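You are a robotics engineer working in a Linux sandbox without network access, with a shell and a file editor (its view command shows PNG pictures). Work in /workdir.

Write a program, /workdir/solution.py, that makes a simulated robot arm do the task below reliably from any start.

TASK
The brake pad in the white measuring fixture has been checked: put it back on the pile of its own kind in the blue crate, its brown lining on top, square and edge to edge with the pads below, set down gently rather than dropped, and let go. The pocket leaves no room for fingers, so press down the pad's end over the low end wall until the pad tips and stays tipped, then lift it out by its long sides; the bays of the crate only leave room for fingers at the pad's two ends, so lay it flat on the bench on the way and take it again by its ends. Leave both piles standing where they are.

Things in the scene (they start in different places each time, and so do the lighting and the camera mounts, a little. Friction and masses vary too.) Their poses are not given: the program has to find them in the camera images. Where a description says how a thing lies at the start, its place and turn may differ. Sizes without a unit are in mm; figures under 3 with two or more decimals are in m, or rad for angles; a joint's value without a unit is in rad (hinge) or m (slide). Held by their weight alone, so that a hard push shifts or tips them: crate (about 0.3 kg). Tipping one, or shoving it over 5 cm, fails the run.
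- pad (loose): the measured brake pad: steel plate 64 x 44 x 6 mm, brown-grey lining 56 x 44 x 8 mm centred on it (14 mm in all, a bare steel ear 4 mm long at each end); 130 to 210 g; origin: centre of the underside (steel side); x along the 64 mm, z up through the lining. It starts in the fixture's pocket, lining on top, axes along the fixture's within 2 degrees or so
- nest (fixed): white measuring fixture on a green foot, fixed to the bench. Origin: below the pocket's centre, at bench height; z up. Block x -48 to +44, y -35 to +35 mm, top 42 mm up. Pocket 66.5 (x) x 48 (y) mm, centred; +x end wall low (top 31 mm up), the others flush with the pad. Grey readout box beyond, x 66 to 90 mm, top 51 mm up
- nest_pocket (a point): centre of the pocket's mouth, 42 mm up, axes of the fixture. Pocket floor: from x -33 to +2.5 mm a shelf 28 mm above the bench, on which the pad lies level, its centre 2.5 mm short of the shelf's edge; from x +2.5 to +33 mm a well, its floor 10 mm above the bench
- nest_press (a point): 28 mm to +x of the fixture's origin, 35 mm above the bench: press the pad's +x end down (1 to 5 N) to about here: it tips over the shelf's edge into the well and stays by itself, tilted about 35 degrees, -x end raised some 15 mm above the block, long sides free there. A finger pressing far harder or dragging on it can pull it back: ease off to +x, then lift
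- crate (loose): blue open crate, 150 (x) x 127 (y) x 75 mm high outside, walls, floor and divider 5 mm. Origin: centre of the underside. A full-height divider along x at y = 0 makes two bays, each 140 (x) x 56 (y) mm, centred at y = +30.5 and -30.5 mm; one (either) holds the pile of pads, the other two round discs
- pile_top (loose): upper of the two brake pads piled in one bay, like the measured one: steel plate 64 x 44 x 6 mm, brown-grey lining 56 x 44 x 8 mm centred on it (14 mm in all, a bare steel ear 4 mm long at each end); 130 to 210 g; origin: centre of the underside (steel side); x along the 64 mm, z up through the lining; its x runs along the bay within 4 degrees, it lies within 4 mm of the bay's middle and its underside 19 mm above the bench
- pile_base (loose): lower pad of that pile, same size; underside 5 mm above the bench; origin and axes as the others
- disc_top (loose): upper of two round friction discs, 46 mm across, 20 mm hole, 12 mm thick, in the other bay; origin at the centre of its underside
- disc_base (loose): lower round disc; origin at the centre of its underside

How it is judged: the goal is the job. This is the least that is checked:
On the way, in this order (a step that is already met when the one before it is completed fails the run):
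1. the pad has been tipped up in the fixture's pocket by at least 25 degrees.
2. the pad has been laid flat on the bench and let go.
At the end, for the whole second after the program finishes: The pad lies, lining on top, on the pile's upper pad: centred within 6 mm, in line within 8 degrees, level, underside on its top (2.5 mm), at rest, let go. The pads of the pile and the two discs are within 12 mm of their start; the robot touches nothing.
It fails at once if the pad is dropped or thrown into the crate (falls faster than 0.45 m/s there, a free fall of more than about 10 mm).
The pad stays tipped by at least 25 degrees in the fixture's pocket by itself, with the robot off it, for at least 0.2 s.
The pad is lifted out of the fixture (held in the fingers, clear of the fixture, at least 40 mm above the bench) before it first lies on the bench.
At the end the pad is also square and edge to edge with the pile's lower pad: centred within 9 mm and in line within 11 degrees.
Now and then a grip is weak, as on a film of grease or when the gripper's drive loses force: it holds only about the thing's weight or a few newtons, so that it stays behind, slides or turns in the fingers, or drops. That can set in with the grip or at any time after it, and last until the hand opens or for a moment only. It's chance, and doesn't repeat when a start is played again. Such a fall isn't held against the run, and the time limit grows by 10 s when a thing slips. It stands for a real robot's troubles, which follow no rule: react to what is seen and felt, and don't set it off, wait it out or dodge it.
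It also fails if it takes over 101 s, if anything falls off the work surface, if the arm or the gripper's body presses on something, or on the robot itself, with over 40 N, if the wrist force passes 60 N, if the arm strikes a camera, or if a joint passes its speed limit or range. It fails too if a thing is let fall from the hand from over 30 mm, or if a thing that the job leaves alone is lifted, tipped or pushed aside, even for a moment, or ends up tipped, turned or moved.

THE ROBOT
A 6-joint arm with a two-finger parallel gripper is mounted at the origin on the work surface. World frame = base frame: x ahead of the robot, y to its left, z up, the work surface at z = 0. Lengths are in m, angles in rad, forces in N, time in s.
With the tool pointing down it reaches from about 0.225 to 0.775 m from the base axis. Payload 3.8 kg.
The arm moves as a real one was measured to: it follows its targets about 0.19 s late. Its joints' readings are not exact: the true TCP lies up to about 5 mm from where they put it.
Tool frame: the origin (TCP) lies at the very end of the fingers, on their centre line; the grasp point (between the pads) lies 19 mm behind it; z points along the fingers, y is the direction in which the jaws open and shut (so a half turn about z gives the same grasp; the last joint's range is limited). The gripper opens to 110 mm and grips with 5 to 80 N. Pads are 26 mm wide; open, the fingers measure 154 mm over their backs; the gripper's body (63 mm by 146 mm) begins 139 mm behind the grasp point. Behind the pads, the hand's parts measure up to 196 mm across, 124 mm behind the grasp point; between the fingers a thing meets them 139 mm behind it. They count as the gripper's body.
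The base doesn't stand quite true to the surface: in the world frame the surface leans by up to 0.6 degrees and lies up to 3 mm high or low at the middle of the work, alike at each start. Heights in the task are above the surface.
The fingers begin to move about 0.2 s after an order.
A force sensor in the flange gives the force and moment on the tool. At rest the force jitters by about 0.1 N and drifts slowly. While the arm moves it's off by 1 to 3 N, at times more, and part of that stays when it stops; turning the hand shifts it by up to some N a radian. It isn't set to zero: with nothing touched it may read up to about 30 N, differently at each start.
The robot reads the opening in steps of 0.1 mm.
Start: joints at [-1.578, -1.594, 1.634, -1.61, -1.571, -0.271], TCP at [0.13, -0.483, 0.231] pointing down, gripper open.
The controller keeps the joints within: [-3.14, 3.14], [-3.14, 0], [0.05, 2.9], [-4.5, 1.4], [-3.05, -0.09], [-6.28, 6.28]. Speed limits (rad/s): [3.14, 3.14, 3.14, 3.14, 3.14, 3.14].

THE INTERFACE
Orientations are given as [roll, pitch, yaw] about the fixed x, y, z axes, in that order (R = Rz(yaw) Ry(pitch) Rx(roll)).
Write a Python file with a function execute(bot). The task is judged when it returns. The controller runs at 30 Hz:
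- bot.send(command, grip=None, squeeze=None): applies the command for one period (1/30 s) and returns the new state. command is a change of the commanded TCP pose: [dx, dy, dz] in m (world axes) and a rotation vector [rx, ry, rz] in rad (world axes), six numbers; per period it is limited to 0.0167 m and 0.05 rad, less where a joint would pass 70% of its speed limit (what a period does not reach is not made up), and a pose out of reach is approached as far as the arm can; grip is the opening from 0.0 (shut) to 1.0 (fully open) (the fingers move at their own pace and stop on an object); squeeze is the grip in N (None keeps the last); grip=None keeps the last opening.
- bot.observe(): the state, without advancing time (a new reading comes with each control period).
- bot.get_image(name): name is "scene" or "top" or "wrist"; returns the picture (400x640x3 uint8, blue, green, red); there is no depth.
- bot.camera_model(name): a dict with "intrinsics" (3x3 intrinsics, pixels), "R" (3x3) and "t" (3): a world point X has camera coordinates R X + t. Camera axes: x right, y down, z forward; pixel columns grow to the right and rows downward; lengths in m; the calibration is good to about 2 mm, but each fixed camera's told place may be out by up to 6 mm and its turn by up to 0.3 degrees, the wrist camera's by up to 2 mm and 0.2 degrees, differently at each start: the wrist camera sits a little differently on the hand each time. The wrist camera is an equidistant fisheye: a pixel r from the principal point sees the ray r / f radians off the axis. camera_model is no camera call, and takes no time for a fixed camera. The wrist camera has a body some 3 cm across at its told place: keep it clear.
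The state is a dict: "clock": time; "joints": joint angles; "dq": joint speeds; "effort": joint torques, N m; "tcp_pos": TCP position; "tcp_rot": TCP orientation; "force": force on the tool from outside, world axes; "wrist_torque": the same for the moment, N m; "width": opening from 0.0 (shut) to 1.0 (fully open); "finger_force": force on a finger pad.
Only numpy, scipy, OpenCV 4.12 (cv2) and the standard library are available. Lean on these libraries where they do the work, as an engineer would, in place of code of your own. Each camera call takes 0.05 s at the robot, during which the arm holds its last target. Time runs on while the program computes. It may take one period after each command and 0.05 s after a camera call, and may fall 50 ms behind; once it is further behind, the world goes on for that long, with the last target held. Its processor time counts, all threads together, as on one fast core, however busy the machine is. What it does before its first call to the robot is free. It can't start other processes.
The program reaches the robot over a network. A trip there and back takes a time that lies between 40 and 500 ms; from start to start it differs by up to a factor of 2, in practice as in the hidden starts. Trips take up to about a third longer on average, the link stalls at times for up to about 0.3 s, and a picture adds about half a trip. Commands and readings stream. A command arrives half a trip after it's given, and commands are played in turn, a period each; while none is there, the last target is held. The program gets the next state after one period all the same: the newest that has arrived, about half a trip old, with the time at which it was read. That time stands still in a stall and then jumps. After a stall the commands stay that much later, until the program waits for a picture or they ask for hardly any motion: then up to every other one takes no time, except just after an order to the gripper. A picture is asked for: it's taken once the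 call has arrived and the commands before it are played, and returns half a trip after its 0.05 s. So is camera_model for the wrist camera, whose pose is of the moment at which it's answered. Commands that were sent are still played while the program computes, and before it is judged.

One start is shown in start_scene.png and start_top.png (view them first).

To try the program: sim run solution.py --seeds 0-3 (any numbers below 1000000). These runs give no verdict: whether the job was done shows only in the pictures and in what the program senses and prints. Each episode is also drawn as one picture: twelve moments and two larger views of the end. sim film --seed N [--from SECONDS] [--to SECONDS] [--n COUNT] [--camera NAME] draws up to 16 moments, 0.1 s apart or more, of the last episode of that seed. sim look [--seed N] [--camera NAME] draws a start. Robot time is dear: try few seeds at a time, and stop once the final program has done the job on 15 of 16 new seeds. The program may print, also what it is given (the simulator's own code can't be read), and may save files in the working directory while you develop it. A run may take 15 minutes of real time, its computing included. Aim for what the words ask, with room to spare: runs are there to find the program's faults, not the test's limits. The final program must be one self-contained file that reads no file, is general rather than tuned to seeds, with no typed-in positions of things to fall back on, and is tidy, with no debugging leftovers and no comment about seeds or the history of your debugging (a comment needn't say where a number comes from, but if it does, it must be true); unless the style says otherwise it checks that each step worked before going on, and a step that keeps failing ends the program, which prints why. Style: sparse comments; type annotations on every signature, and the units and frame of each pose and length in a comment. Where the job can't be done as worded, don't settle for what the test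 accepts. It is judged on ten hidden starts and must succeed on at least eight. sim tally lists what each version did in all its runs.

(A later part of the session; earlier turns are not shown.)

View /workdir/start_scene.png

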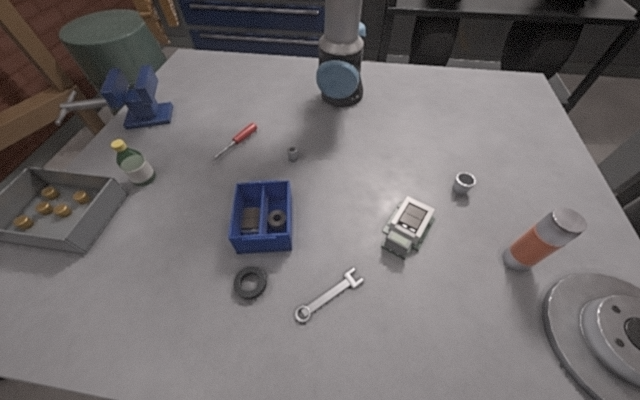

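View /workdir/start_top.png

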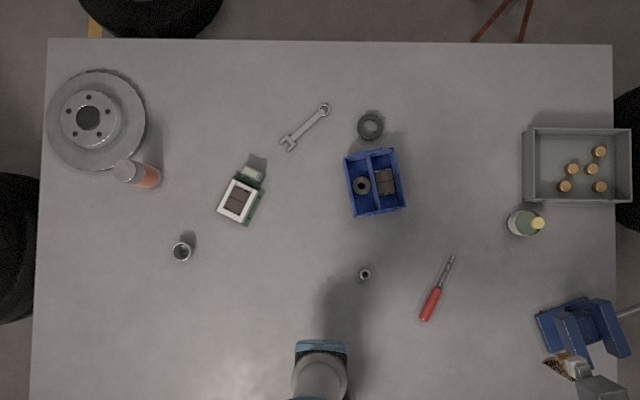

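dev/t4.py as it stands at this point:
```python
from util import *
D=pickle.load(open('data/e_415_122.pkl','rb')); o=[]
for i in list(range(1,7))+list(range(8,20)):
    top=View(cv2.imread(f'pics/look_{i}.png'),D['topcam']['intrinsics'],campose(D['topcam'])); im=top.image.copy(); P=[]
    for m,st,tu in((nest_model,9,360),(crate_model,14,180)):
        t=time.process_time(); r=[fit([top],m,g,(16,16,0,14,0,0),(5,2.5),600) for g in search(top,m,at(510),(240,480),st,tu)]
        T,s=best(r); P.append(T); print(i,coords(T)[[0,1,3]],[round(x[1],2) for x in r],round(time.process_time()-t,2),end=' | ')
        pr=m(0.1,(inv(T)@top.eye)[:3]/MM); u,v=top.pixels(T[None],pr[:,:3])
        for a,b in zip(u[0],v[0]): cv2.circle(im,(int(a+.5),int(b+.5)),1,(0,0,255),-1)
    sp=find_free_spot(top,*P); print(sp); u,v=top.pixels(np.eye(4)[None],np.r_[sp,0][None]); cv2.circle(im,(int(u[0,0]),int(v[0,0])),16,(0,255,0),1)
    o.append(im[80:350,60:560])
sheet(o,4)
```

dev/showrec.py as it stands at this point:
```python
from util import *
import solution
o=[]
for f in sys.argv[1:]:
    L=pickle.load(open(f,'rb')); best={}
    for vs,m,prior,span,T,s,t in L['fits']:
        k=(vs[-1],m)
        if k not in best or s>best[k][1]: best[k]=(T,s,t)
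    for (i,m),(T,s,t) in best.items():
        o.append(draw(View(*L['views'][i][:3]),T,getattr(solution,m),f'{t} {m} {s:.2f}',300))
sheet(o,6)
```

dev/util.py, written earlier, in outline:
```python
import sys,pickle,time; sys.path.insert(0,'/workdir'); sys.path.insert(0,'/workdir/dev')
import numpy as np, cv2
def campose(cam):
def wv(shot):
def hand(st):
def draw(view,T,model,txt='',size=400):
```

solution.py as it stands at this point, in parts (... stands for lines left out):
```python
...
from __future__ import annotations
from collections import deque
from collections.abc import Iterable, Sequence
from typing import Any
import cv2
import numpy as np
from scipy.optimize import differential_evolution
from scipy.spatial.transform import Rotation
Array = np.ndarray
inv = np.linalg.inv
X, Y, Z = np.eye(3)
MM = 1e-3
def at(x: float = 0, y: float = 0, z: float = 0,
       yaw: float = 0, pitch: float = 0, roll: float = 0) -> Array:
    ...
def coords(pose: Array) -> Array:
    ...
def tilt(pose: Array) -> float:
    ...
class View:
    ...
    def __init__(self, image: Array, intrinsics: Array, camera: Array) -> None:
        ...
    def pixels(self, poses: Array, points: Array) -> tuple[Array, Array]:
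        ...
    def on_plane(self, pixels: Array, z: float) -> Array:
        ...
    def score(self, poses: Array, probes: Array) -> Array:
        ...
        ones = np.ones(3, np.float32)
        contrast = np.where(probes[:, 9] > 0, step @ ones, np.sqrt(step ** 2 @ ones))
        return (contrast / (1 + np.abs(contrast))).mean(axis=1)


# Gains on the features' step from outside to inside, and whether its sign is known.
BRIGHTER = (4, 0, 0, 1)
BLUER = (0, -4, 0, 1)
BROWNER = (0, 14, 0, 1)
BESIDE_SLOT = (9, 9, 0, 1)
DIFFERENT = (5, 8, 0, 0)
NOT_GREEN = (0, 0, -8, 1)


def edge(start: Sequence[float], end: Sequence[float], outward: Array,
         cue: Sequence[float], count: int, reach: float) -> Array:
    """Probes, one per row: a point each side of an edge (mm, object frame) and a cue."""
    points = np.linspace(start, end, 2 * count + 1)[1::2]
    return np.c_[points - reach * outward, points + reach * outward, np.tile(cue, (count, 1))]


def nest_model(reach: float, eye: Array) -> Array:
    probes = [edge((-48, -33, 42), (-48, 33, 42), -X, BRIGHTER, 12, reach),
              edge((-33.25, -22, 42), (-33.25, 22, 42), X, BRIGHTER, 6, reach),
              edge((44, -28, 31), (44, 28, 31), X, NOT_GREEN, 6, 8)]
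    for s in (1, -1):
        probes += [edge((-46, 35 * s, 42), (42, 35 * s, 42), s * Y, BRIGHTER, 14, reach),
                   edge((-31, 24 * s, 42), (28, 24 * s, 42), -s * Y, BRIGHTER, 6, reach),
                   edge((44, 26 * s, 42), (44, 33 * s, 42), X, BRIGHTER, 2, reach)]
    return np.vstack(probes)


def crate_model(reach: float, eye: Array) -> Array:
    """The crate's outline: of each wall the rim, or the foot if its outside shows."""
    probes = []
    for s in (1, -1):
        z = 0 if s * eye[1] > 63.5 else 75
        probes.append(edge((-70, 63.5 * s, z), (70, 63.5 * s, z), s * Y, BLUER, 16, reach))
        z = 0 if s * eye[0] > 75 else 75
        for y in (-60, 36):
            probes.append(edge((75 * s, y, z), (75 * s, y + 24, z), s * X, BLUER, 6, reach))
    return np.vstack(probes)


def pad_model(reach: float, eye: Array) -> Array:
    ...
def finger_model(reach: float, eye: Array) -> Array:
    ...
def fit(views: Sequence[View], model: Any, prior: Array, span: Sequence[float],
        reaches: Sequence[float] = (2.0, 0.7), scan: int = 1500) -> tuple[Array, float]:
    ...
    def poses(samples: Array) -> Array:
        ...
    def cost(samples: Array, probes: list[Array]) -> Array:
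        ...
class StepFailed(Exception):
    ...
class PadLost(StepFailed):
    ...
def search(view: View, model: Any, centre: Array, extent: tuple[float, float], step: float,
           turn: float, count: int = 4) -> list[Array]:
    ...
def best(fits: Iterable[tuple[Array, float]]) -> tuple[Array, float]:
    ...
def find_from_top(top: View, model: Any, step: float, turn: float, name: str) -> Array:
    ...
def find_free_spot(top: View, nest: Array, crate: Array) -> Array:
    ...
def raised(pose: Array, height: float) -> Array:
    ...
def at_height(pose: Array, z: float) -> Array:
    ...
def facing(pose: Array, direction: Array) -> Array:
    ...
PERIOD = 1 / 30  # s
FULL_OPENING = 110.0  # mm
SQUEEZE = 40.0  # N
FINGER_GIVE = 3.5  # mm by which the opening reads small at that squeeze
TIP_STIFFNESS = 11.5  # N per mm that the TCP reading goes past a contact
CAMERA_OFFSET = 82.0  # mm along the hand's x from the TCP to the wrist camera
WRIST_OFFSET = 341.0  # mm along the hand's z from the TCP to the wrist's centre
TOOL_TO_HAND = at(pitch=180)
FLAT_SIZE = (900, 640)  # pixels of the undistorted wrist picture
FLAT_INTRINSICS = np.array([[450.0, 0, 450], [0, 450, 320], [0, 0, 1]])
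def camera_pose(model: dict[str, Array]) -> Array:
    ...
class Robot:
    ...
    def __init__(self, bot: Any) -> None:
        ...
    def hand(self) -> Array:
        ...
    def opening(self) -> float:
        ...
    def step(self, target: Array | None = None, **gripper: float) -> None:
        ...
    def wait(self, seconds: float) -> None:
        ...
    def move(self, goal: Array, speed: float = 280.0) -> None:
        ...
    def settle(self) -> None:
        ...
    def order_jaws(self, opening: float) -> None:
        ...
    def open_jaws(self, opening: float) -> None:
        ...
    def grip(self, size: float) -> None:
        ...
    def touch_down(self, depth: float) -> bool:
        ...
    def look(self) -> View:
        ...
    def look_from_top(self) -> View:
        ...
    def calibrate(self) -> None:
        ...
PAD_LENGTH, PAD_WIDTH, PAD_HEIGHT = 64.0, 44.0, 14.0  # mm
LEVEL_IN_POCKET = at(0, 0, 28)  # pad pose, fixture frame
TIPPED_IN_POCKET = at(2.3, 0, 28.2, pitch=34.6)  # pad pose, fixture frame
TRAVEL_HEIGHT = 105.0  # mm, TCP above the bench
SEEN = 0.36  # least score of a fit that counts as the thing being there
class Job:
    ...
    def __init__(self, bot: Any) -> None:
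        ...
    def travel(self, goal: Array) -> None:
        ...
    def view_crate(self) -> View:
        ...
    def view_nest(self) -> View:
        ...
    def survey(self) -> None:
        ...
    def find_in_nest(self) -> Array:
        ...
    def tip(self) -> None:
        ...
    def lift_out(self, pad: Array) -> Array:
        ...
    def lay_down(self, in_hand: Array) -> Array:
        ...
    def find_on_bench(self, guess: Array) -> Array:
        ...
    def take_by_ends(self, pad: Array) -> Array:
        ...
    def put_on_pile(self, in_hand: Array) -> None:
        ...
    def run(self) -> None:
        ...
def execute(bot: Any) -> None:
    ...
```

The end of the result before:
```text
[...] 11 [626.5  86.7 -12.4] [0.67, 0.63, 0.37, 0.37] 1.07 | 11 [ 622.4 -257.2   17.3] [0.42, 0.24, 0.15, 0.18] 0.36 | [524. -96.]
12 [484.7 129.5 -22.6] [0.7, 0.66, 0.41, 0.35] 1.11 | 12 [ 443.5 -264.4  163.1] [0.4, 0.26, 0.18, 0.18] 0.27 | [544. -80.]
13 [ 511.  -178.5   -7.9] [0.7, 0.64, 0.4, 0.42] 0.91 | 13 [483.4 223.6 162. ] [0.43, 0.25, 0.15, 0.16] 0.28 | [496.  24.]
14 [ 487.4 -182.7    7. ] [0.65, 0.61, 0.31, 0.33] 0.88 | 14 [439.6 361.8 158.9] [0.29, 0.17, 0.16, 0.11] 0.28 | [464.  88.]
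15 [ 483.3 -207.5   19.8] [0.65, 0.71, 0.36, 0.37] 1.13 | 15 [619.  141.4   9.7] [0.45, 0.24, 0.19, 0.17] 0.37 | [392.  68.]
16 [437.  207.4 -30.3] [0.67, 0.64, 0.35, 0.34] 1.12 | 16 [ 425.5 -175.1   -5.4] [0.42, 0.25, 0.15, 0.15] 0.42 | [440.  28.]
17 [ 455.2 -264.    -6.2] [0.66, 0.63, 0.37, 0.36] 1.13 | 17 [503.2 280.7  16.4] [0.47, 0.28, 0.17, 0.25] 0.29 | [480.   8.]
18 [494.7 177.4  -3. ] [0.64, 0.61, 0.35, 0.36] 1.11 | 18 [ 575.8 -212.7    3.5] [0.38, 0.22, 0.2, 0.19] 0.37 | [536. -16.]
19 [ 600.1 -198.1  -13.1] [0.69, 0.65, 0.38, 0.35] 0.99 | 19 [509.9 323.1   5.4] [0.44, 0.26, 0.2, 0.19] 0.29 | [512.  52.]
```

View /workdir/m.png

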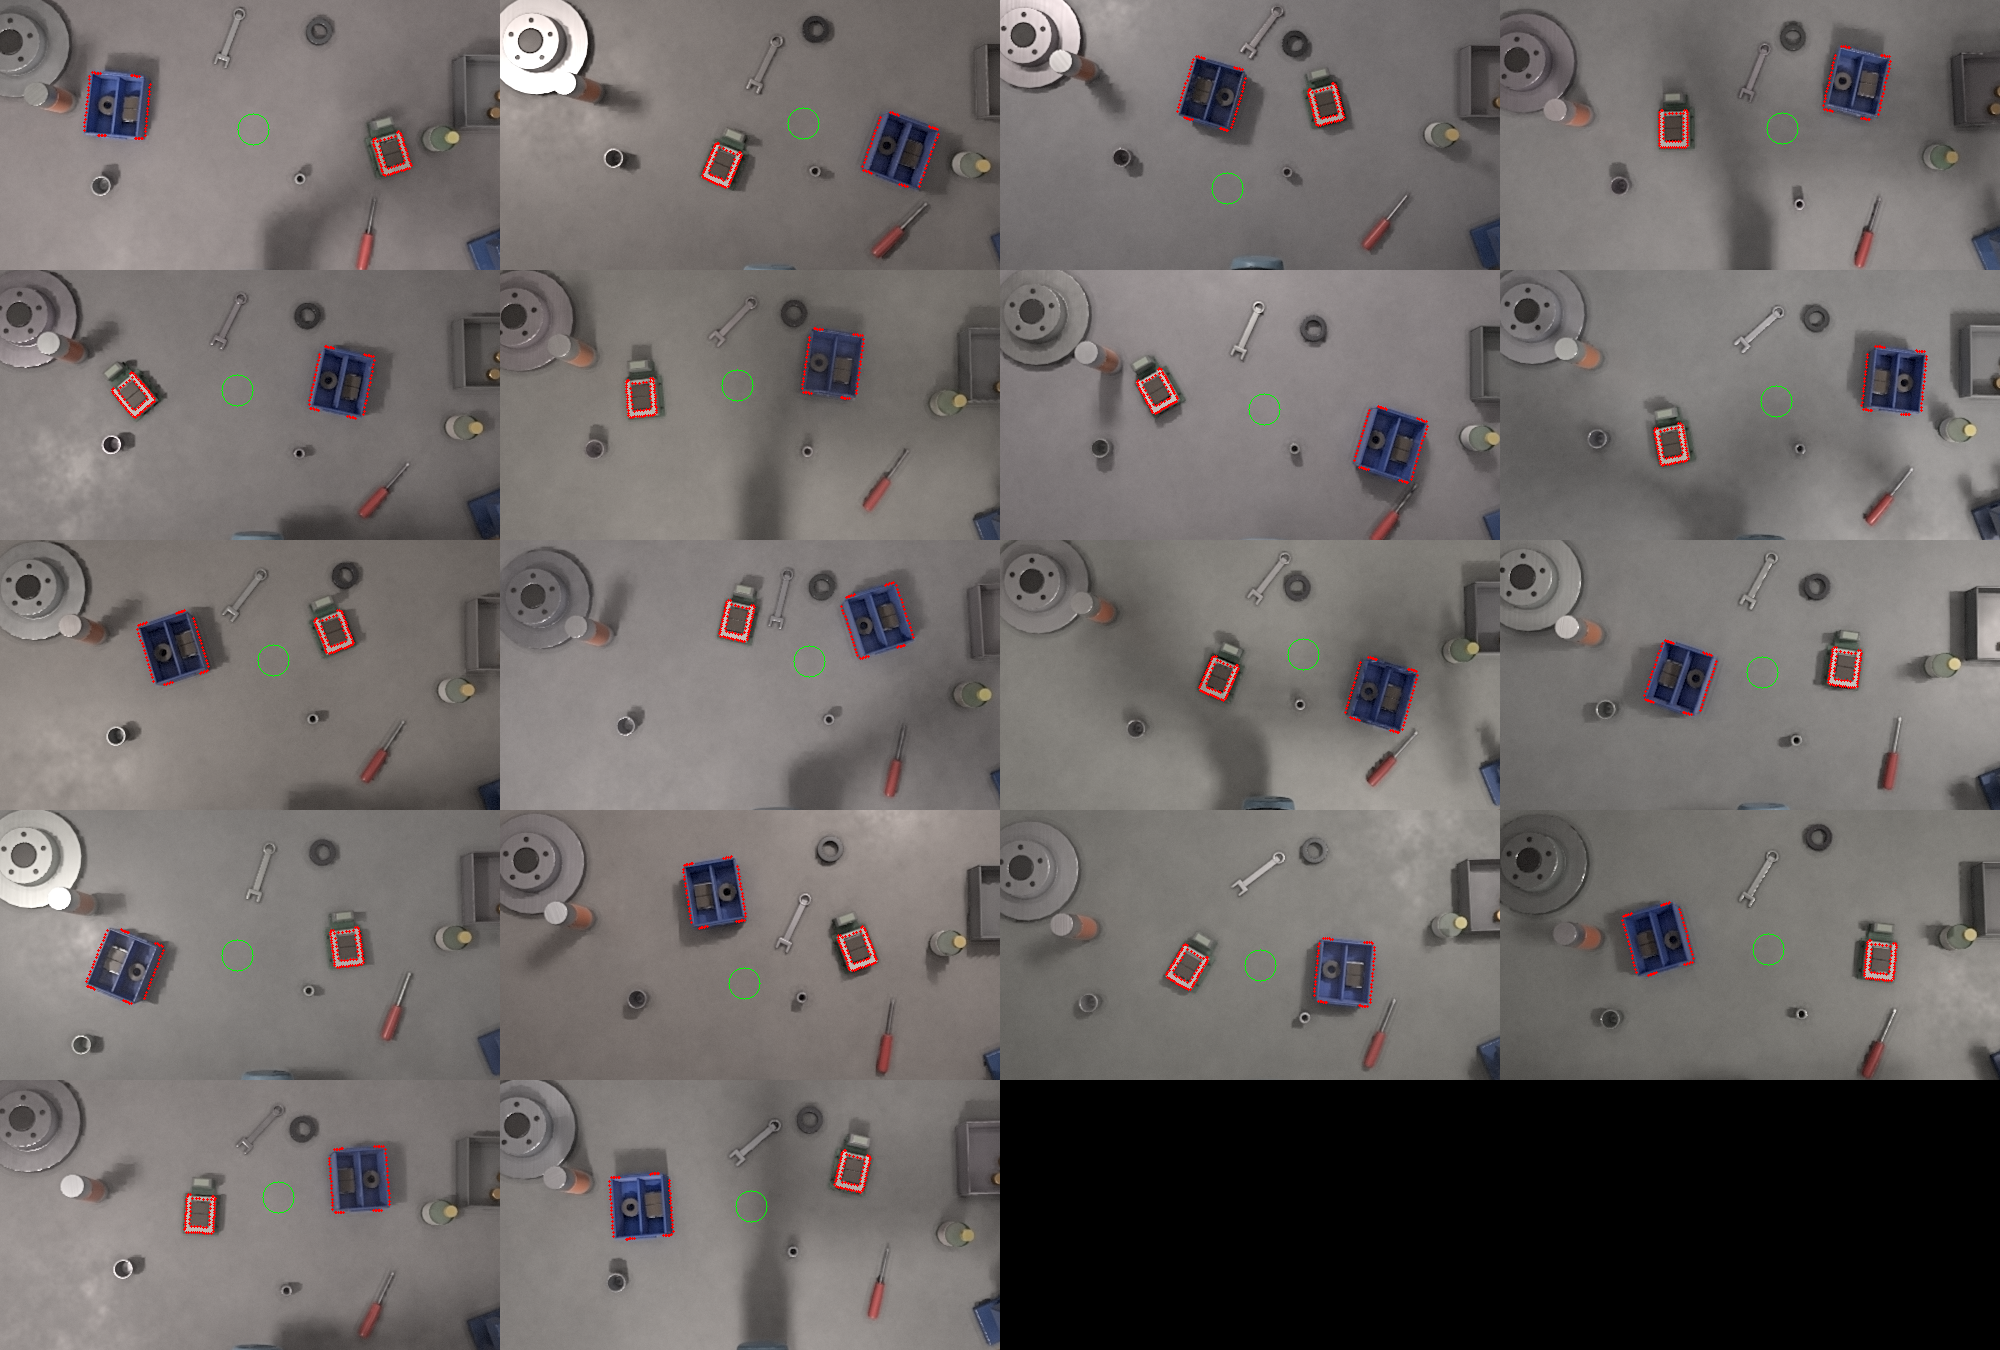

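```bash
cd /workdir; python3 - <<'E'
s=open('solution.py').read()
s=s.replace("""              edge((44, -28, 31), (44, 28, 31), X, NOT_GREEN, 6, 8)]""","""              edge((67, -12, 51), (67, 12, 51), -X, BRIGHTER, 6, 11),
              edge((-4, -20, 20), (-4, 20, 20), -X, GREENER, 6, 60)]""")
s=s.replace("NOT_GREEN = (0, 0, -8, 1)","GREENER = (0, 0, 20, 1)").replace("BLUER = (0, -4, 0, 1)","BLUER = (0, -7, 0, 1)")
s=s.replace('''def nest_model(reach: float, eye: Array) -> Array:
''','''def nest_model(reach: float, eye: Array) -> Array:
    """The white rim; the readout and the green foot before it tell the two ends apart."""
''')
open('solution.py','w').write(s)
E
OMP_NUM_THREADS=1 python3 dev/t4.py | cut -c1-130; cat solution.py dev/rec.py > run.py; sim run run.py --seeds 3-5
```

```text
1 [ 447.6 -291.1   16.9] [0.68, 0.51, 0.43, 0.29] 1.15 | 1 [561.3 384.5  -4.5] [0.54, 0.32, 0.25, 0.27] 0.32 | [504.  48.]
2 [418.2 121.8 -22.5] [0.72, 0.56, 0.41, 0.39] 1.09 | 2 [ 453.1 -310.3  159.5] [0.59, 0.36, 0.25, 0.27] 0.3 | [520. -80.]
3 [ 567.6 -132.6   13.7] [0.75, 0.61, 0.41, 0.41] 1.12 | 3 [591.1 147.9 163.8] [0.49, 0.31, 0.29, 0.18] 0.33 | [356. 112.]
4 [507.5 243.4   1. ] [0.7, 0.55, 0.4, 0.39] 0.98 | 4 [ 617.7 -207.   166.6] [0.51, 0.3, 0.23, 0.24] 0.34 | [508. -28.]
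5 [516.4 345.2  41. ] [0.7, 0.54, 0.47, 0.45] 1.15 | 5 [ 544.9 -168.9  167.6] [0.58, 0.34, 0.21, 0.3] 0.31 | [528.  88.]
6 [510.3 324.3   5.8] [0.67, 0.55, 0.37, 0.32] 1.24 | 6 [ 590.7 -147.9  171.5] [0.52, 0.25, 0.22, 0.21] 0.44 | [544.  80.]
8 [526.6 285.5  29.8] [0.71, 0.58, 0.43, 0.35] 1.21 | 8 [ 397.3 -285.8  162.4] [0.59, 0.38, 0.26, 0.33] 0.34 | [480.  20.]
9 [395.3 247.4  11.4] [0.71, 0.57, 0.42, 0.32] 1.01 | 9 [ 548.8 -297.4  173.2] [0.47, 0.28, 0.23, 0.22] 0.29 | [500. -12.]
10 [ 598.5 -151.8   20.8] [0.71, 0.55, 0.43, 0.41] 0.94 | 10 [555.5 243.7  17.9] [0.51, 0.3, 0.26, 0.21] 0.26 | [528.  -4.]
11 [626.3  86.8 -12.4] [0.7, 0.56, 0.41, 0.4] 1.0 | 11 [ 622.4 -257.3   17.3] [0.56, 0.32, 0.21, 0.26] 0.27 | [524. -96.]
12 [484.7 129.5 -22.3] [0.73, 0.59, 0.38, 0.38] 0.93 | 12 [ 443.6 -264.6  163.4] [0.54, 0.35, 0.26, 0.26] 0.27 | [544. -80.]
13 [ 511.  -178.5   -7.8] [0.72, 0.56, 0.46, 0.33] 1.01 | 13 [483.6 224.  162.4] [0.57, 0.34, 0.22, 0.23] 0.38 | [496.  24.]
14 [ 487.3 -182.6    7. ] [0.67, 0.52, 0.37, 0.24] 1.15 | 14 [439.3 361.8 158.4] [0.41, 0.24, 0.22, 0.17] 0.36 | [464.  88.]
15 [ 483.2 -207.5   19.9] [0.73, 0.6, 0.39, 0.42] 1.09 | 15 [618.8 141.5   9.6] [0.59, 0.32, 0.27, 0.25] 0.31 | [392.  68.]
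16 [437.  207.4 -30.3] [0.69, 0.58, 0.39, 0.35] 0.93 | 16 [ 425.5 -175.    -5.4] [0.55, 0.34, 0.21, 0.21] 0.33 | [440.  28.]
17 [ 455.2 -264.    -6.2] [0.68, 0.54, 0.4, 0.38] 1.2 | 17 [503.2 280.8  16.3] [0.6, 0.36, 0.25, 0.32] 0.36 | [480.   8.]
18 [494.6 177.4  -3. ] [0.66, 0.53, 0.38, 0.32] 1.14 | 18 [ 575.9 -213.2    3.3] [0.51, 0.3, 0.26, 0.22] 0.36 | [536. -16.]
19 [ 600.  -198.1  -13.4] [0.72, 0.58, 0.4, 0.38] 1.23 | 19 [510.1 323.4   5.4] [0.58, 0.35, 0.28, 0.27] 0.41 | [512.  52.]
seed 3: ran (24.07 s, 1.45 s of it while the program computed)
  peaks (forces smoothed over 0.04 s; joint_speed as a share of its limit): {'wrist_N': 12.69, 'joint_speed': 0.69}
  printed:
    0.4 fit finger_model [ 130.9 -484.5  234.5  -74.9   -0.    -0. ] d [1.8 0.  3.4 0.  0.  0. ] 0.58
    5.8 fit crate_model [578.3 117.4   2.6 -15.2   0.    0. ] d [-0.4 -3.2  2.6  0.5  0.   0. ] 0.68
    5.8 fit pad_model [587.9 147.4  26.2 -15.    0.    0. ] d [1.4 1.  4.6 0.2 0.  0. ] 0.64
    5.8 fit pad_model [568.6  93.7  20.6 -17.3   0.    0. ] d [-3.1  5.1 -1.  -2.1  0.   0. ] 0.34
    8.2 fit nest_model [ 557.  -165.8    4.    15.4    0.     0. ] d [-1.   0.9  4.   0.3  0.   0. ] 0.62
    8.2 fit pad_model [ 556.3 -167.7   32.5   14.8    0.     0. ] d [-1.2 -1.6  0.5 -0.6  0.   0. ] 0.51
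    8.2 fit pad_model [ 556.6 -166.9   33.1   14.7   34.3   -0.4] d [-3.  -0.9 -0.9 -0.6 -0.3  0. ] 0.24
    8.2 >> tip
    13.2 fit nest_model [ 556.8 -165.8    3.6   15.4    0.     0. ] d [-0.2  0.1 -0.4  0.   0.   0. ] 0.6
    13.2 fit pad_model [ 558.2 -165.8   30.6   14.4    0.     0. ] d [ 1.4 -0.4 -1.  -1.   0.   0. ] 0.31
    13.2 fit pad_model [ 559.  -165.8   30.7   15.6   32.7    0.1] d [ 0.5 -0.6 -1.   0.2 -1.9  0. ] 0.48
    13.2 >> lift_out
    16.6 touch True from 50.6 after 4.3
    18.4 >> lay_down
    Stopped: the arm did not reach its target
    data/r_18168748.pkl 22.7 spot [348. 128.]
seed 4: ran (42.58 s, 1.89 s of it while the program computed)
  peaks (forces smoothed over 0.04 s; joint_speed as a share of its limit): {'wrist_N': 18.13, 'joint_speed': 0.51}
  printed:
    0.6 fit finger_model [ 131.  -484.4  231.5  -74.9   -0.    -0. ] d [ 1.8  0.2  0.4 -0.   0.  -0. ] 0.54
    6.1 fit crate_model [ 642.4 -252.5    1.3  165.6    0.     0. ] d [-7.3 -0.5  1.3  0.7  0.   0. ] 0.68
    6.1 fit pad_model [ 642.  -286.2   25.3  170.6    0.     0. ] d [-8.   2.3  5.   5.   0.   0. ] 0.44
    6.1 fit pad_model [ 644.4 -226.9   16.2  165.5    0.     0. ] d [ 4.4  5.2 -4.1 -0.1  0.   0. ] 0.32
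    9.5 fit nest_model [538.9 208.8   3.    0.2   0.    0. ] d [ 3.7 -2.6  3.   1.   0.   0. ] 0.53
    9.5 fit pad_model [538.8 210.1  30.8   0.2   0.    0. ] d [-0.1  1.3 -0.2  0.1  0.   0. ] 0.47
    9.5 fit pad_model [538.2 209.1  33.   -0.2  37.5  -0.2] d [-3.5  0.3 -0.2 -0.3  2.9 -0. ] 0.22
    9.5 >> tip
    14.6 fit nest_model [538.8 208.8   2.6   0.2   0.    0. ] d [-0.1  0.  -0.4  0.   0.   0. ] 0.52
    14.6 fit pad_model [539.1 209.9  31.5  -2.5   0.    0. ] d [ 0.3  1.1  0.9 -2.6  0.   0. ] 0.26
    14.6 fit pad_model [541.  209.1  32.1   0.1  37.3  -0. ] d [-0.9  0.3  1.  -0.   2.7 -0. ] 0.49
    14.6 >> lift_out
    17.5 touch True from 49.6 after 2.7
    19.2 >> lay_down
    23.6 touch True from 18.1 after 5.0
    27.5 fit pad_model [533.9 -65.3   2.7  16.   -0.    0. ] d [ 2.6  2.1 -2.2  0.8  0.   0. ] 0.43
    27.5 >> take_by_ends
    30.1 touch True from 6.7 after 2.5
    31.9 fit pad_model [ 533.6  -65.2   12.1 -164.    -0.    -0. ] d [ 0.2 -0.1 -2.  -0.   0.  -0. ] 0.39
    31.9 >> put_on_pile
    38.1 touch True from 44.1 after 5.4
    41.1 fit pad_model [ 643.5 -287.3   36.4  170.2    0.     0. ] d [-1.7  0.8 -2.9 -0.4  0.   0. ] 0.61
    data/r_18202733.pkl 41.1 spot [532. -68.]
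seed 5: ran (34.53 s, 1.62 s of it while the program computed)
  peaks (forces smoothed over 0.04 s; joint_speed as a share of its limit): {'wrist_N': 9.14, 'joint_speed': 0.54}
  printed:
    0.6 fit finger_model [ 130.7 -485.3  232.2  -74.9   -0.    -0. ] d [ 2.6 -0.3  1.1  0.   0.   0. ] 0.6
    5.4 fit crate_model [ 546.2 -210.8    2.1  167.6    0.     0. ] d [-1.   0.8  2.1  0.4  0.   0. ] 0.7
    5.4 fit pad_model [ 538.9 -237.8   26.1  167.4    0.     0. ] d [ 1.4 -2.5  5.  -0.2  0.   0. ] 0.65
    5.4 fit pad_model [ 548.  -176.5   16.1  166.8    0.     0. ] d [ 5.6 -3.3 -5.  -0.8  0.   0. ] 0.34
    9.5 fit nest_model [518.9 312.6   3.   40.7   0.    0. ] d [-2.2 -1.6  3.   0.2  0.   0. ] 0.54
    9.5 fit pad_model [518.1 312.5  30.7  40.1   0.    0. ] d [-0.6  0.5 -0.3 -0.6  0.   0. ] 0.49
    9.5 fit pad_model [517.7 311.7  32.8  44.4  37.5   2.1] d [-4.   0.1 -0.8  3.   3.  -0. ] 0.24
    9.5 >> tip
    14.5 fit nest_model [520.3 313.5   6.9  40.8   0.    0. ] d [ 1.7 -0.2  4.   0.1  0.   0. ] 0.52
    14.5 fit pad_model [519.1 314.4  35.9  40.3   0.    0. ] d [-0.4  1.5  1.  -0.4  0.   0. ] 0.31
    14.5 fit pad_model [520.9 313.7  35.2  40.3  37.5  -0.3] d [-1.5 -0.2 -1.  -0.4  2.9  0. ] 0.51
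    14.5 >> lift_out
    18.5 touch True from 53.9 after 6.7
    20.2 >> lay_down
    24.8 touch True from 20.4 after 6.0
    28.4 fit pad_model [530.7  54.6   4.5  41.3   0.   -0. ] d [0.7 2.9 0.2 0.5 0.  0. ] 0.43
    28.4 >> take_by_ends
    31.3 touch True from 8.5 after 4.0
    33.1 fit pad_model [ 531.2   54.    12.2 -138.7   -0.    -0. ] d [-0.1  1.  -2.   0.   0.  -0. ] 0.35
    Stopped: the pad does not sit right in the fingers
    data/r_18189395.pkl 33.1 spot [532.  52.]
seed 3 drawn, picture: /workdir/pics/film_7_3.png
seed 4 drawn, picture: /workdir/pics/film_7_4.png
seed 5 drawn, picture: /workdir/pics/film_7_5.png
3 run
```

```bash
cd /workdir; python3 dev/showrec.py data/r_18168748.pkl data/r_18202733.pkl data/r_18189395.pkl; python3 - <<'E'
import sys; sys.path.insert(0,'dev')
from util import *
L=pickle.load(open('data/r_18168748.pkl','rb'))
np.set_printoptions(precision=2)
for st,T,h in L['states'][-130:-40:4]: print(round(st['clock'],2),coords(T),coords(hand(st))[:3],st['joints'],st['dq'])
E
```

View /workdir/m.png

View /workdir/pics/film_7_4.png

```text
18.38 [ 549.21 -167.85  102.08   15.39    0.      0.  ] [ 551.68 -166.98   61.5 ] [-0.53 -1.31  1.76 -2.02 -1.57 -0.8 ] [-0.01 -0.07 -0.08  0.15  0.   -0.01]
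18.51 [ 548.73 -166.11  104.21   15.09   -0.13    0.  ] [ 550.87 -167.27   73.81] [-0.53 -1.33  1.75 -1.99 -1.57 -0.8 ] [-0.01 -0.13 -0.17  0.29 -0.   -0.01]
18.65 [ 545.85 -152.15  103.44   12.65   -1.19    0.  ] [ 550.05 -167.73   91.  ] [-0.53 -1.35  1.72 -1.95 -1.57 -0.8 ] [-0.01 -0.11 -0.15  0.25  0.   -0.01]
18.77 [ 539.3  -125.75  101.94    7.95   -3.24    0.  ] [ 549.49 -167.47   99.75] [-0.53 -1.35  1.71 -1.93 -1.57 -0.8 ] [ 0.   -0.07 -0.03  0.09  0.01  0.05]
18.9 [527.93 -89.79  99.82   1.28  -6.15   0.  ] [ 547.97 -161.67  102.68] [-0.53 -1.37  1.72 -1.93 -1.57 -0.78] [ 0.06 -0.17  0.21 -0.12  0.07  0.32]
19.04 [510.79 -48.14  97.21  -6.93  -9.72   0.  ] [ 543.9  -143.72  102.58] [-0.51 -1.4   1.77 -1.96 -1.55 -0.7 ] [ 0.16 -0.34  0.49 -0.34  0.12  0.7 ]
19.18 [487.86  -5.09  94.29 -16.12 -13.72   0.  ] [ 535.7  -113.48  101.21] [-0.48 -1.47  1.86 -2.03 -1.53 -0.58] [ 0.29 -0.53  0.75 -0.56  0.11  1.1 ]
19.31 [460.29  35.35  91.24 -25.71 -17.9    0.  ] [523.86 -78.94  99.39] [-0.43 -1.54  1.96 -2.11 -1.53 -0.42] [ 0.45 -0.65  0.9  -0.72 -0.01  1.45]
19.44 [430.37  70.16  88.27 -35.06 -21.97   0.  ] [505.66 -37.44  96.83] [-0.36 -1.63  2.09 -2.21 -1.54 -0.2 ] [ 0.68 -0.68  0.93 -0.78 -0.26  1.8 ]
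19.57 [401.06  97.66  85.56 -43.56 -25.67   0.  ] [483.54   2.11  93.76] [-0.26 -1.71  2.2  -2.3  -1.6   0.05] [ 0.94 -0.58  0.8  -0.68 -0.57  2.05]
19.71 [375.38 117.5   83.3  -50.66 -28.76   0.  ] [454.88  42.22  89.89] [-0.11 -1.78  2.29 -2.38 -1.7   0.35] [ 1.15 -0.32  0.52 -0.37 -0.83  2.15]
19.84 [355.92 130.28  81.64 -55.89 -31.04   0.  ] [426.77  73.05  86.42] [ 0.05 -1.8   2.34 -2.4  -1.82  0.64] [ 1.23 -0.07  0.24  0.02 -0.94  2.18]
19.98 [344.52 136.95  80.68 -58.91 -32.35   0.  ] [397.72  98.74  83.38] [ 0.22 -1.8   2.36 -2.37 -1.94  0.94] [ 1.1   0.12 -0.    0.4  -0.81  2.03]
20.1 [341.9  138.4   80.   -59.61 -32.65   0.  ] [377.13 114.13  81.74] [ 0.33 -1.78  2.35 -2.32 -2.03  1.16] [ 0.85  0.18 -0.11  0.53 -0.59  1.68]
20.24 [341.9  138.4   69.74 -59.61 -32.65   0.  ] [359.03 126.16  80.77] [ 0.43 -1.75  2.33 -2.25 -2.09  1.36] [ 0.5   0.15 -0.12  0.44 -0.31  1.06]
20.37 [341.9  138.4   50.46 -59.61 -32.65   0.  ] [350.51 131.37  80.47] [ 0.47 -1.74  2.32 -2.21 -2.12  1.45] [ 0.21  0.08 -0.05  0.18 -0.13  0.46]
20.51 [341.9  138.4   31.17 -59.61 -32.65   0.  ] [347.41 133.24  76.29] [ 0.49 -1.73  2.32 -2.21 -2.13  1.49] [ 0.05  0.13  0.08 -0.17 -0.03  0.12]
20.64 [341.9  138.4   20.91 -59.61 -32.65   0.  ] [346.83 133.73  63.64] [ 0.49 -1.7   2.34 -2.25 -2.13  1.5 ] [ 0.01  0.25  0.19 -0.42 -0.01  0.03]
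20.77 [341.9  138.4   20.46 -59.61 -32.65   0.  ] [346.63 133.82  45.71] [ 0.49 -1.66  2.37 -2.31 -2.13  1.5 ] [ 0.    0.3   0.19 -0.48 -0.    0.01]
20.91 [341.9  138.4   20.46 -59.61 -32.65   0.  ] [346.31 133.7   30.31] [ 0.49 -1.63  2.39 -2.36 -2.13  1.5 ] [-0.    0.2   0.12 -0.31  0.    0.  ]
21.05 [341.9  138.4   20.46 -59.61 -32.65   0.  ] [346.2  133.63  23.08] [ 0.49 -1.61  2.4  -2.39 -2.13  1.5 ] [ 0.    0.06  0.04 -0.1   0.    0.  ]
21.18 [341.9  138.4   20.46 -59.61 -32.65   0.  ] [346.19 133.62  21.32] [ 0.49 -1.61  2.4  -2.4  -2.13  1.5 ] [-0.    0.02  0.01 -0.03  0.    0.  ]
21.3 [341.9  138.4   20.46 -59.61 -32.65   0.  ] [346.21 133.64  20.83] [ 0.49 -1.61  2.4  -2.4  -2.13  1.5 ] [ 0.    0.01  0.   -0.01 -0.    0.  ]
```

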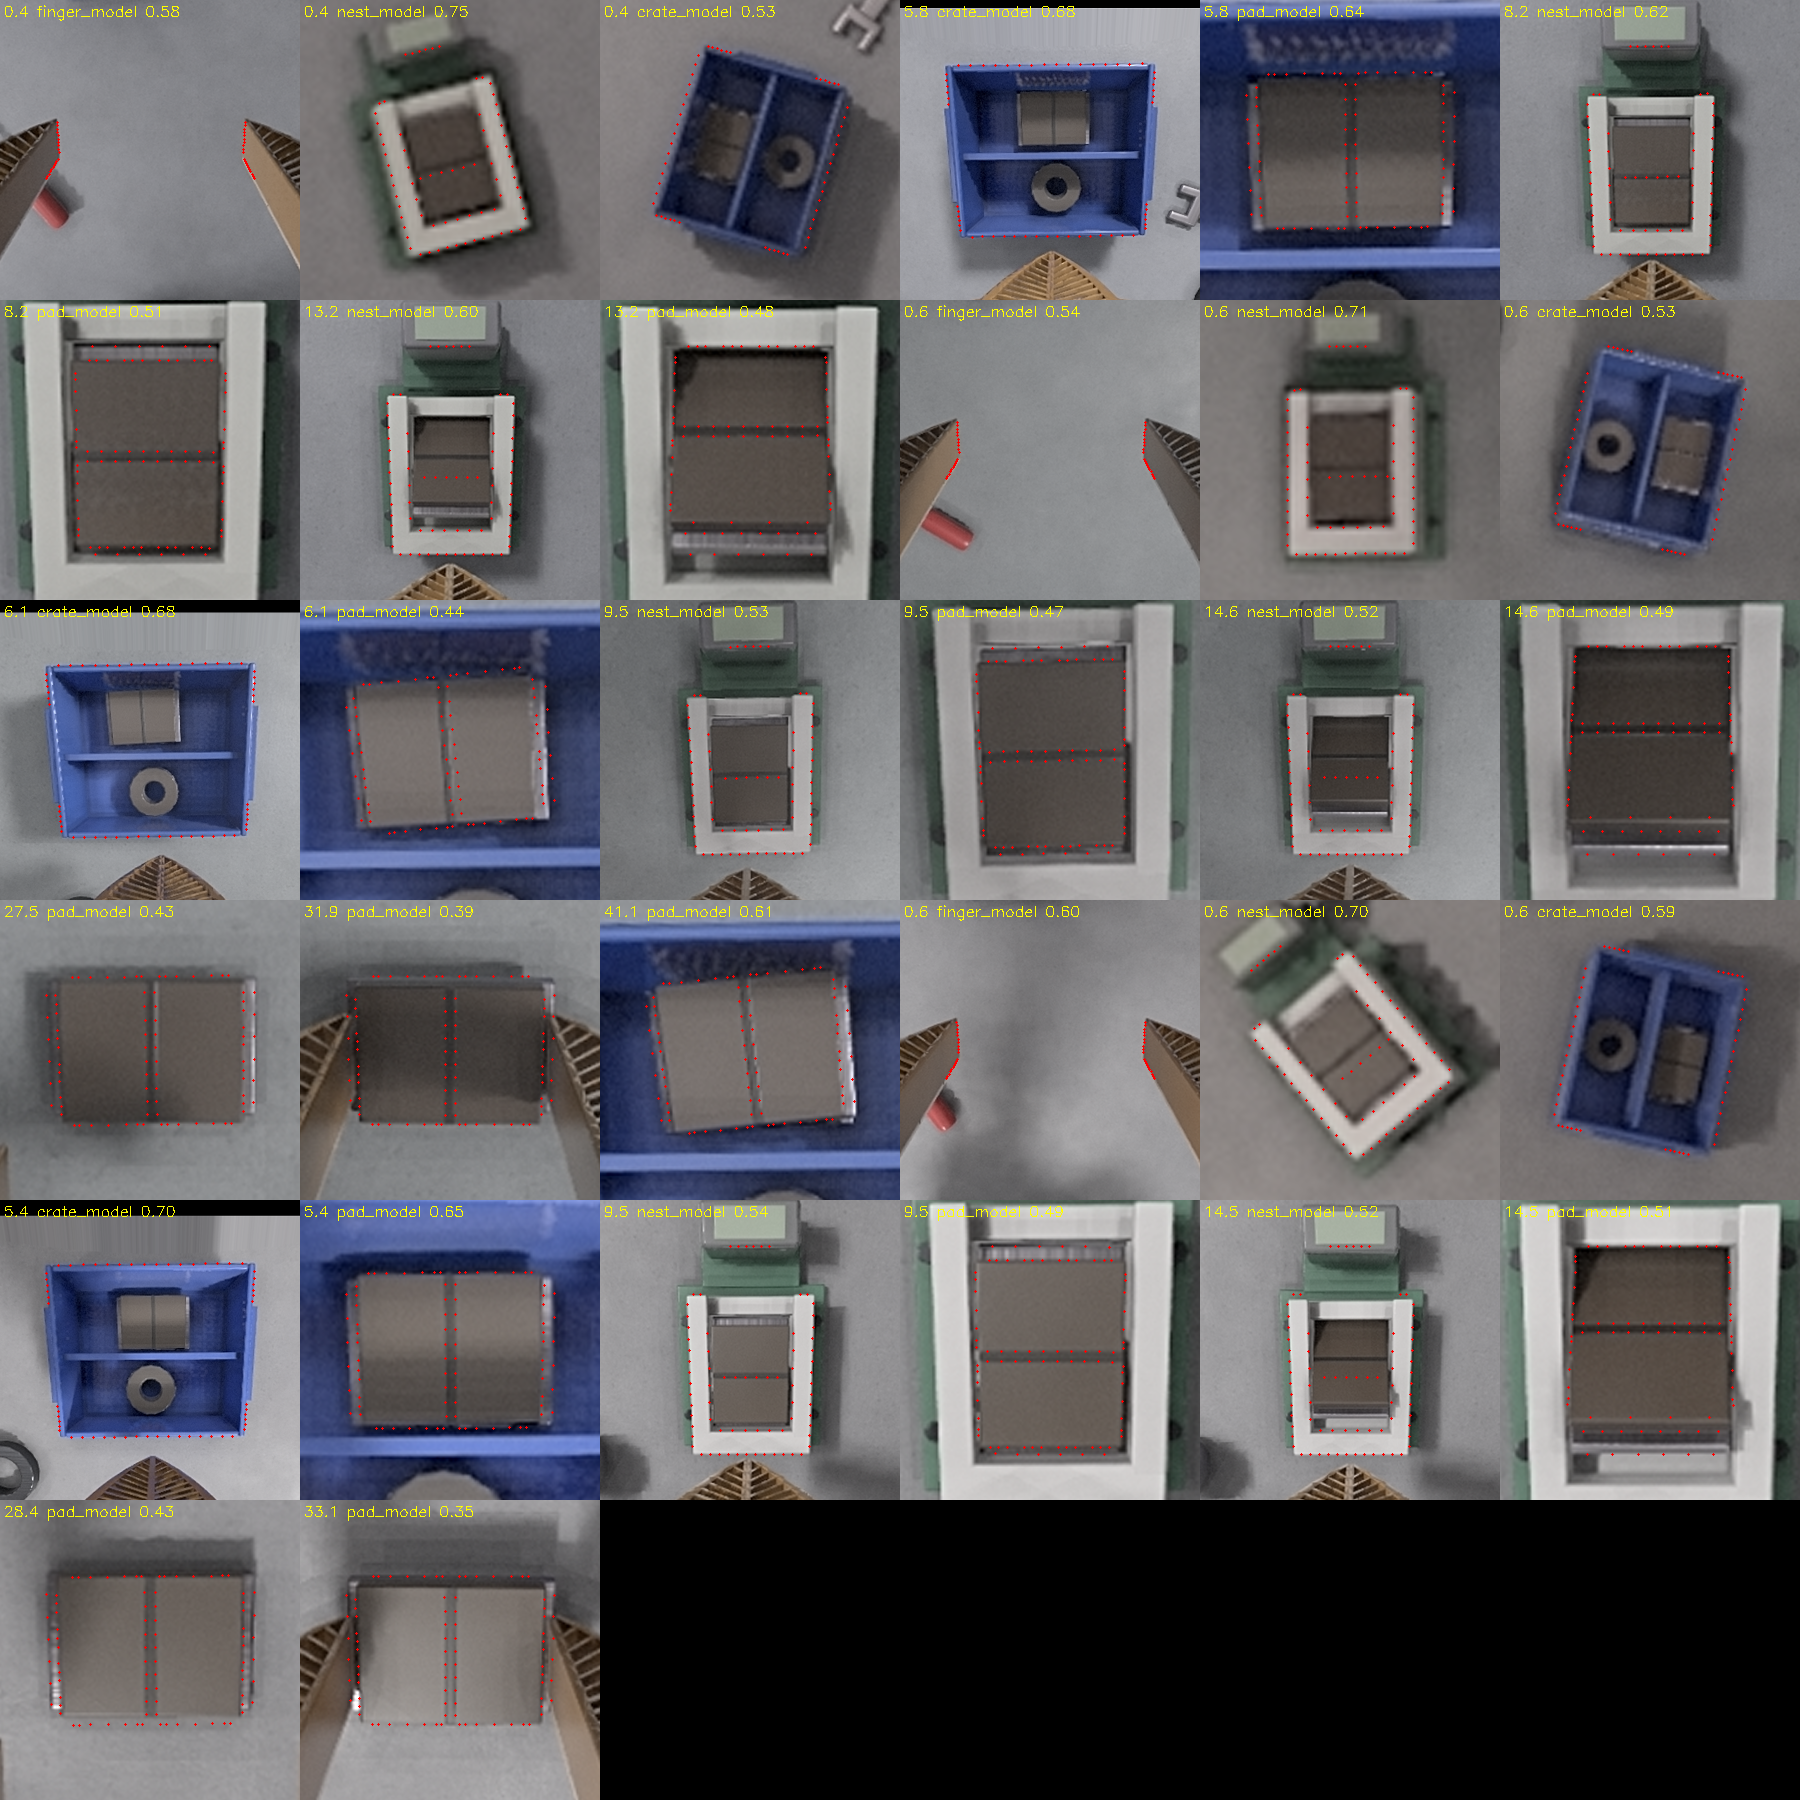

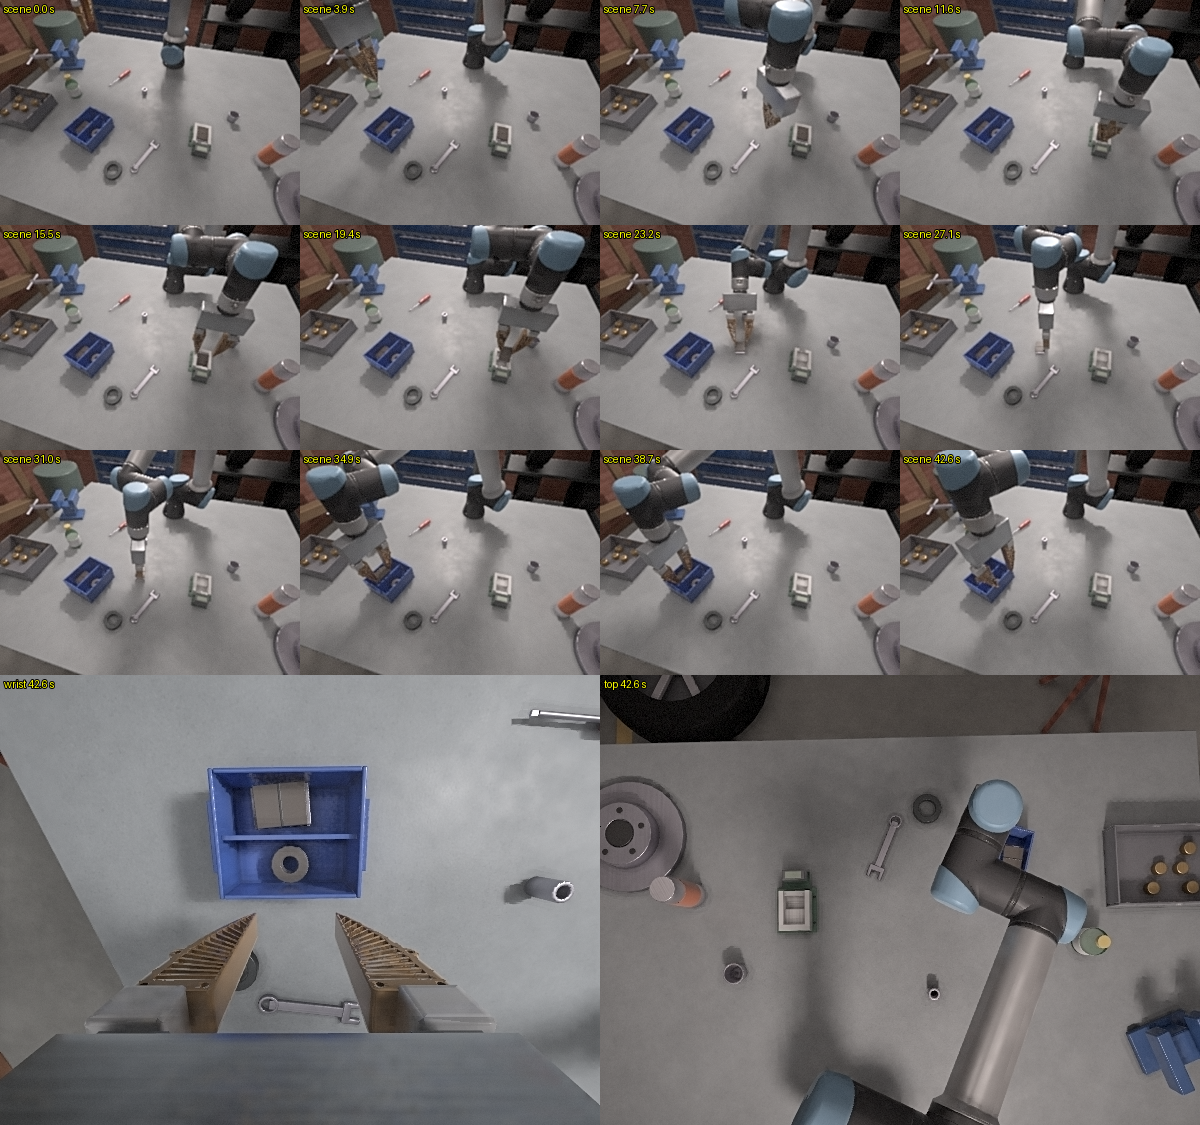

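```bash
cd /workdir; python3 - <<'E'
s=open('solution.py').read()
a=s.index('def nest_model'); b=s.index('def crate_model')
s=s[:a]+'''def nest_model(reach: float, eye: Array) -> Array:
    """The white rim; from afar, the readout and the green foot tell the two ends apart."""
    probes = [edge((-48, -33, 42), (-48, 33, 42), -X, BRIGHTER, 12, reach),
              edge((-33.25, -22, 42), (-33.25, 22, 42), X, BRIGHTER, 4, reach),
              edge((44, -22, 31), (44, 22, 31), X, BRIGHTER, 6, reach)]
    for s in (1, -1):
        probes += [edge((-46, 35 * s, 42), (42, 35 * s, 42), s * Y, BRIGHTER, 14, reach),
                   edge((-31, 24 * s, 42), (28, 24 * s, 42), -s * Y, BRIGHTER, 5, reach),
                   edge((44, 26 * s, 42), (44, 33 * s, 42), X, BRIGHTER, 3, reach)]
    if reach > 2:
        probes += [edge((67, -12, 51), (67, 12, 51), -X, BRIGHTER, 6, 11),
                   edge((-4, -20, 20), (-4, 20, 20), -X, GREENER, 6, 60)]
    return np.vstack(probes)


'''+s[b:]
open('solution.py','w').write(s)
E
cat > dev/t5.py <<'E'
from util import *
import glob, solution
rng=np.random.default_rng(1)
for f in sorted(glob.glob('data/r_*.pkl')):
    L=pickle.load(open(f,'rb'))
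    for vs,m,prior,span,T,s,t in L['fits']:
        if vs[0]==0 or m!=sys.argv[1]: continue
        v=View(*L['views'][vs[0]][:3]); R=[]
        for k in range(6):
            P=prior@at(*(rng.uniform(-1,1,6)*np.array(span)*.2))
            T2,s2=fit([v],getattr(solution,m),P,span,(3,1.5,.7),3000); R.append(np.r_[coords(T2)[:4],s2*100])
        R=np.array(R); print(f[-9:],t,coords(T)[:4],'|',R.mean(0),R.std(0).round(2))
E
OMP_NUM_THREADS=1 python3 dev/t5.py nest_model
```

```text
68748.pkl 8.2 [ 557.  -165.8    4.    15.4] | [ 556.5 -165.9    2.6   15.4   66.1] [0.  0.  0.1 0.  0. ]
68748.pkl 13.2 [ 556.8 -165.8    3.6   15.4] | [ 556.4 -165.9    2.5   15.3   64.2] [0.  0.  0.1 0.  0. ]
89395.pkl 9.5 [518.9 312.6   3.   40.7] | [518.7 312.5   2.4  40.7  60. ] [0.  0.  0.1 0.  0. ]
89395.pkl 14.5 [520.3 313.5   6.9  40.8] | [518.7 312.4   2.   40.6  57.6] [0.  0.  0.1 0.  0. ]
02733.pkl 9.5 [538.9 208.8   3.    0.2] | [538.5 208.8   1.4   0.2  57.5] [0. 0. 0. 0. 0.]
02733.pkl 14.6 [538.8 208.8   2.6   0.2] | [538.4 208.9   1.5   0.3  55.4] [0.  0.  0.1 0.  0. ]
```

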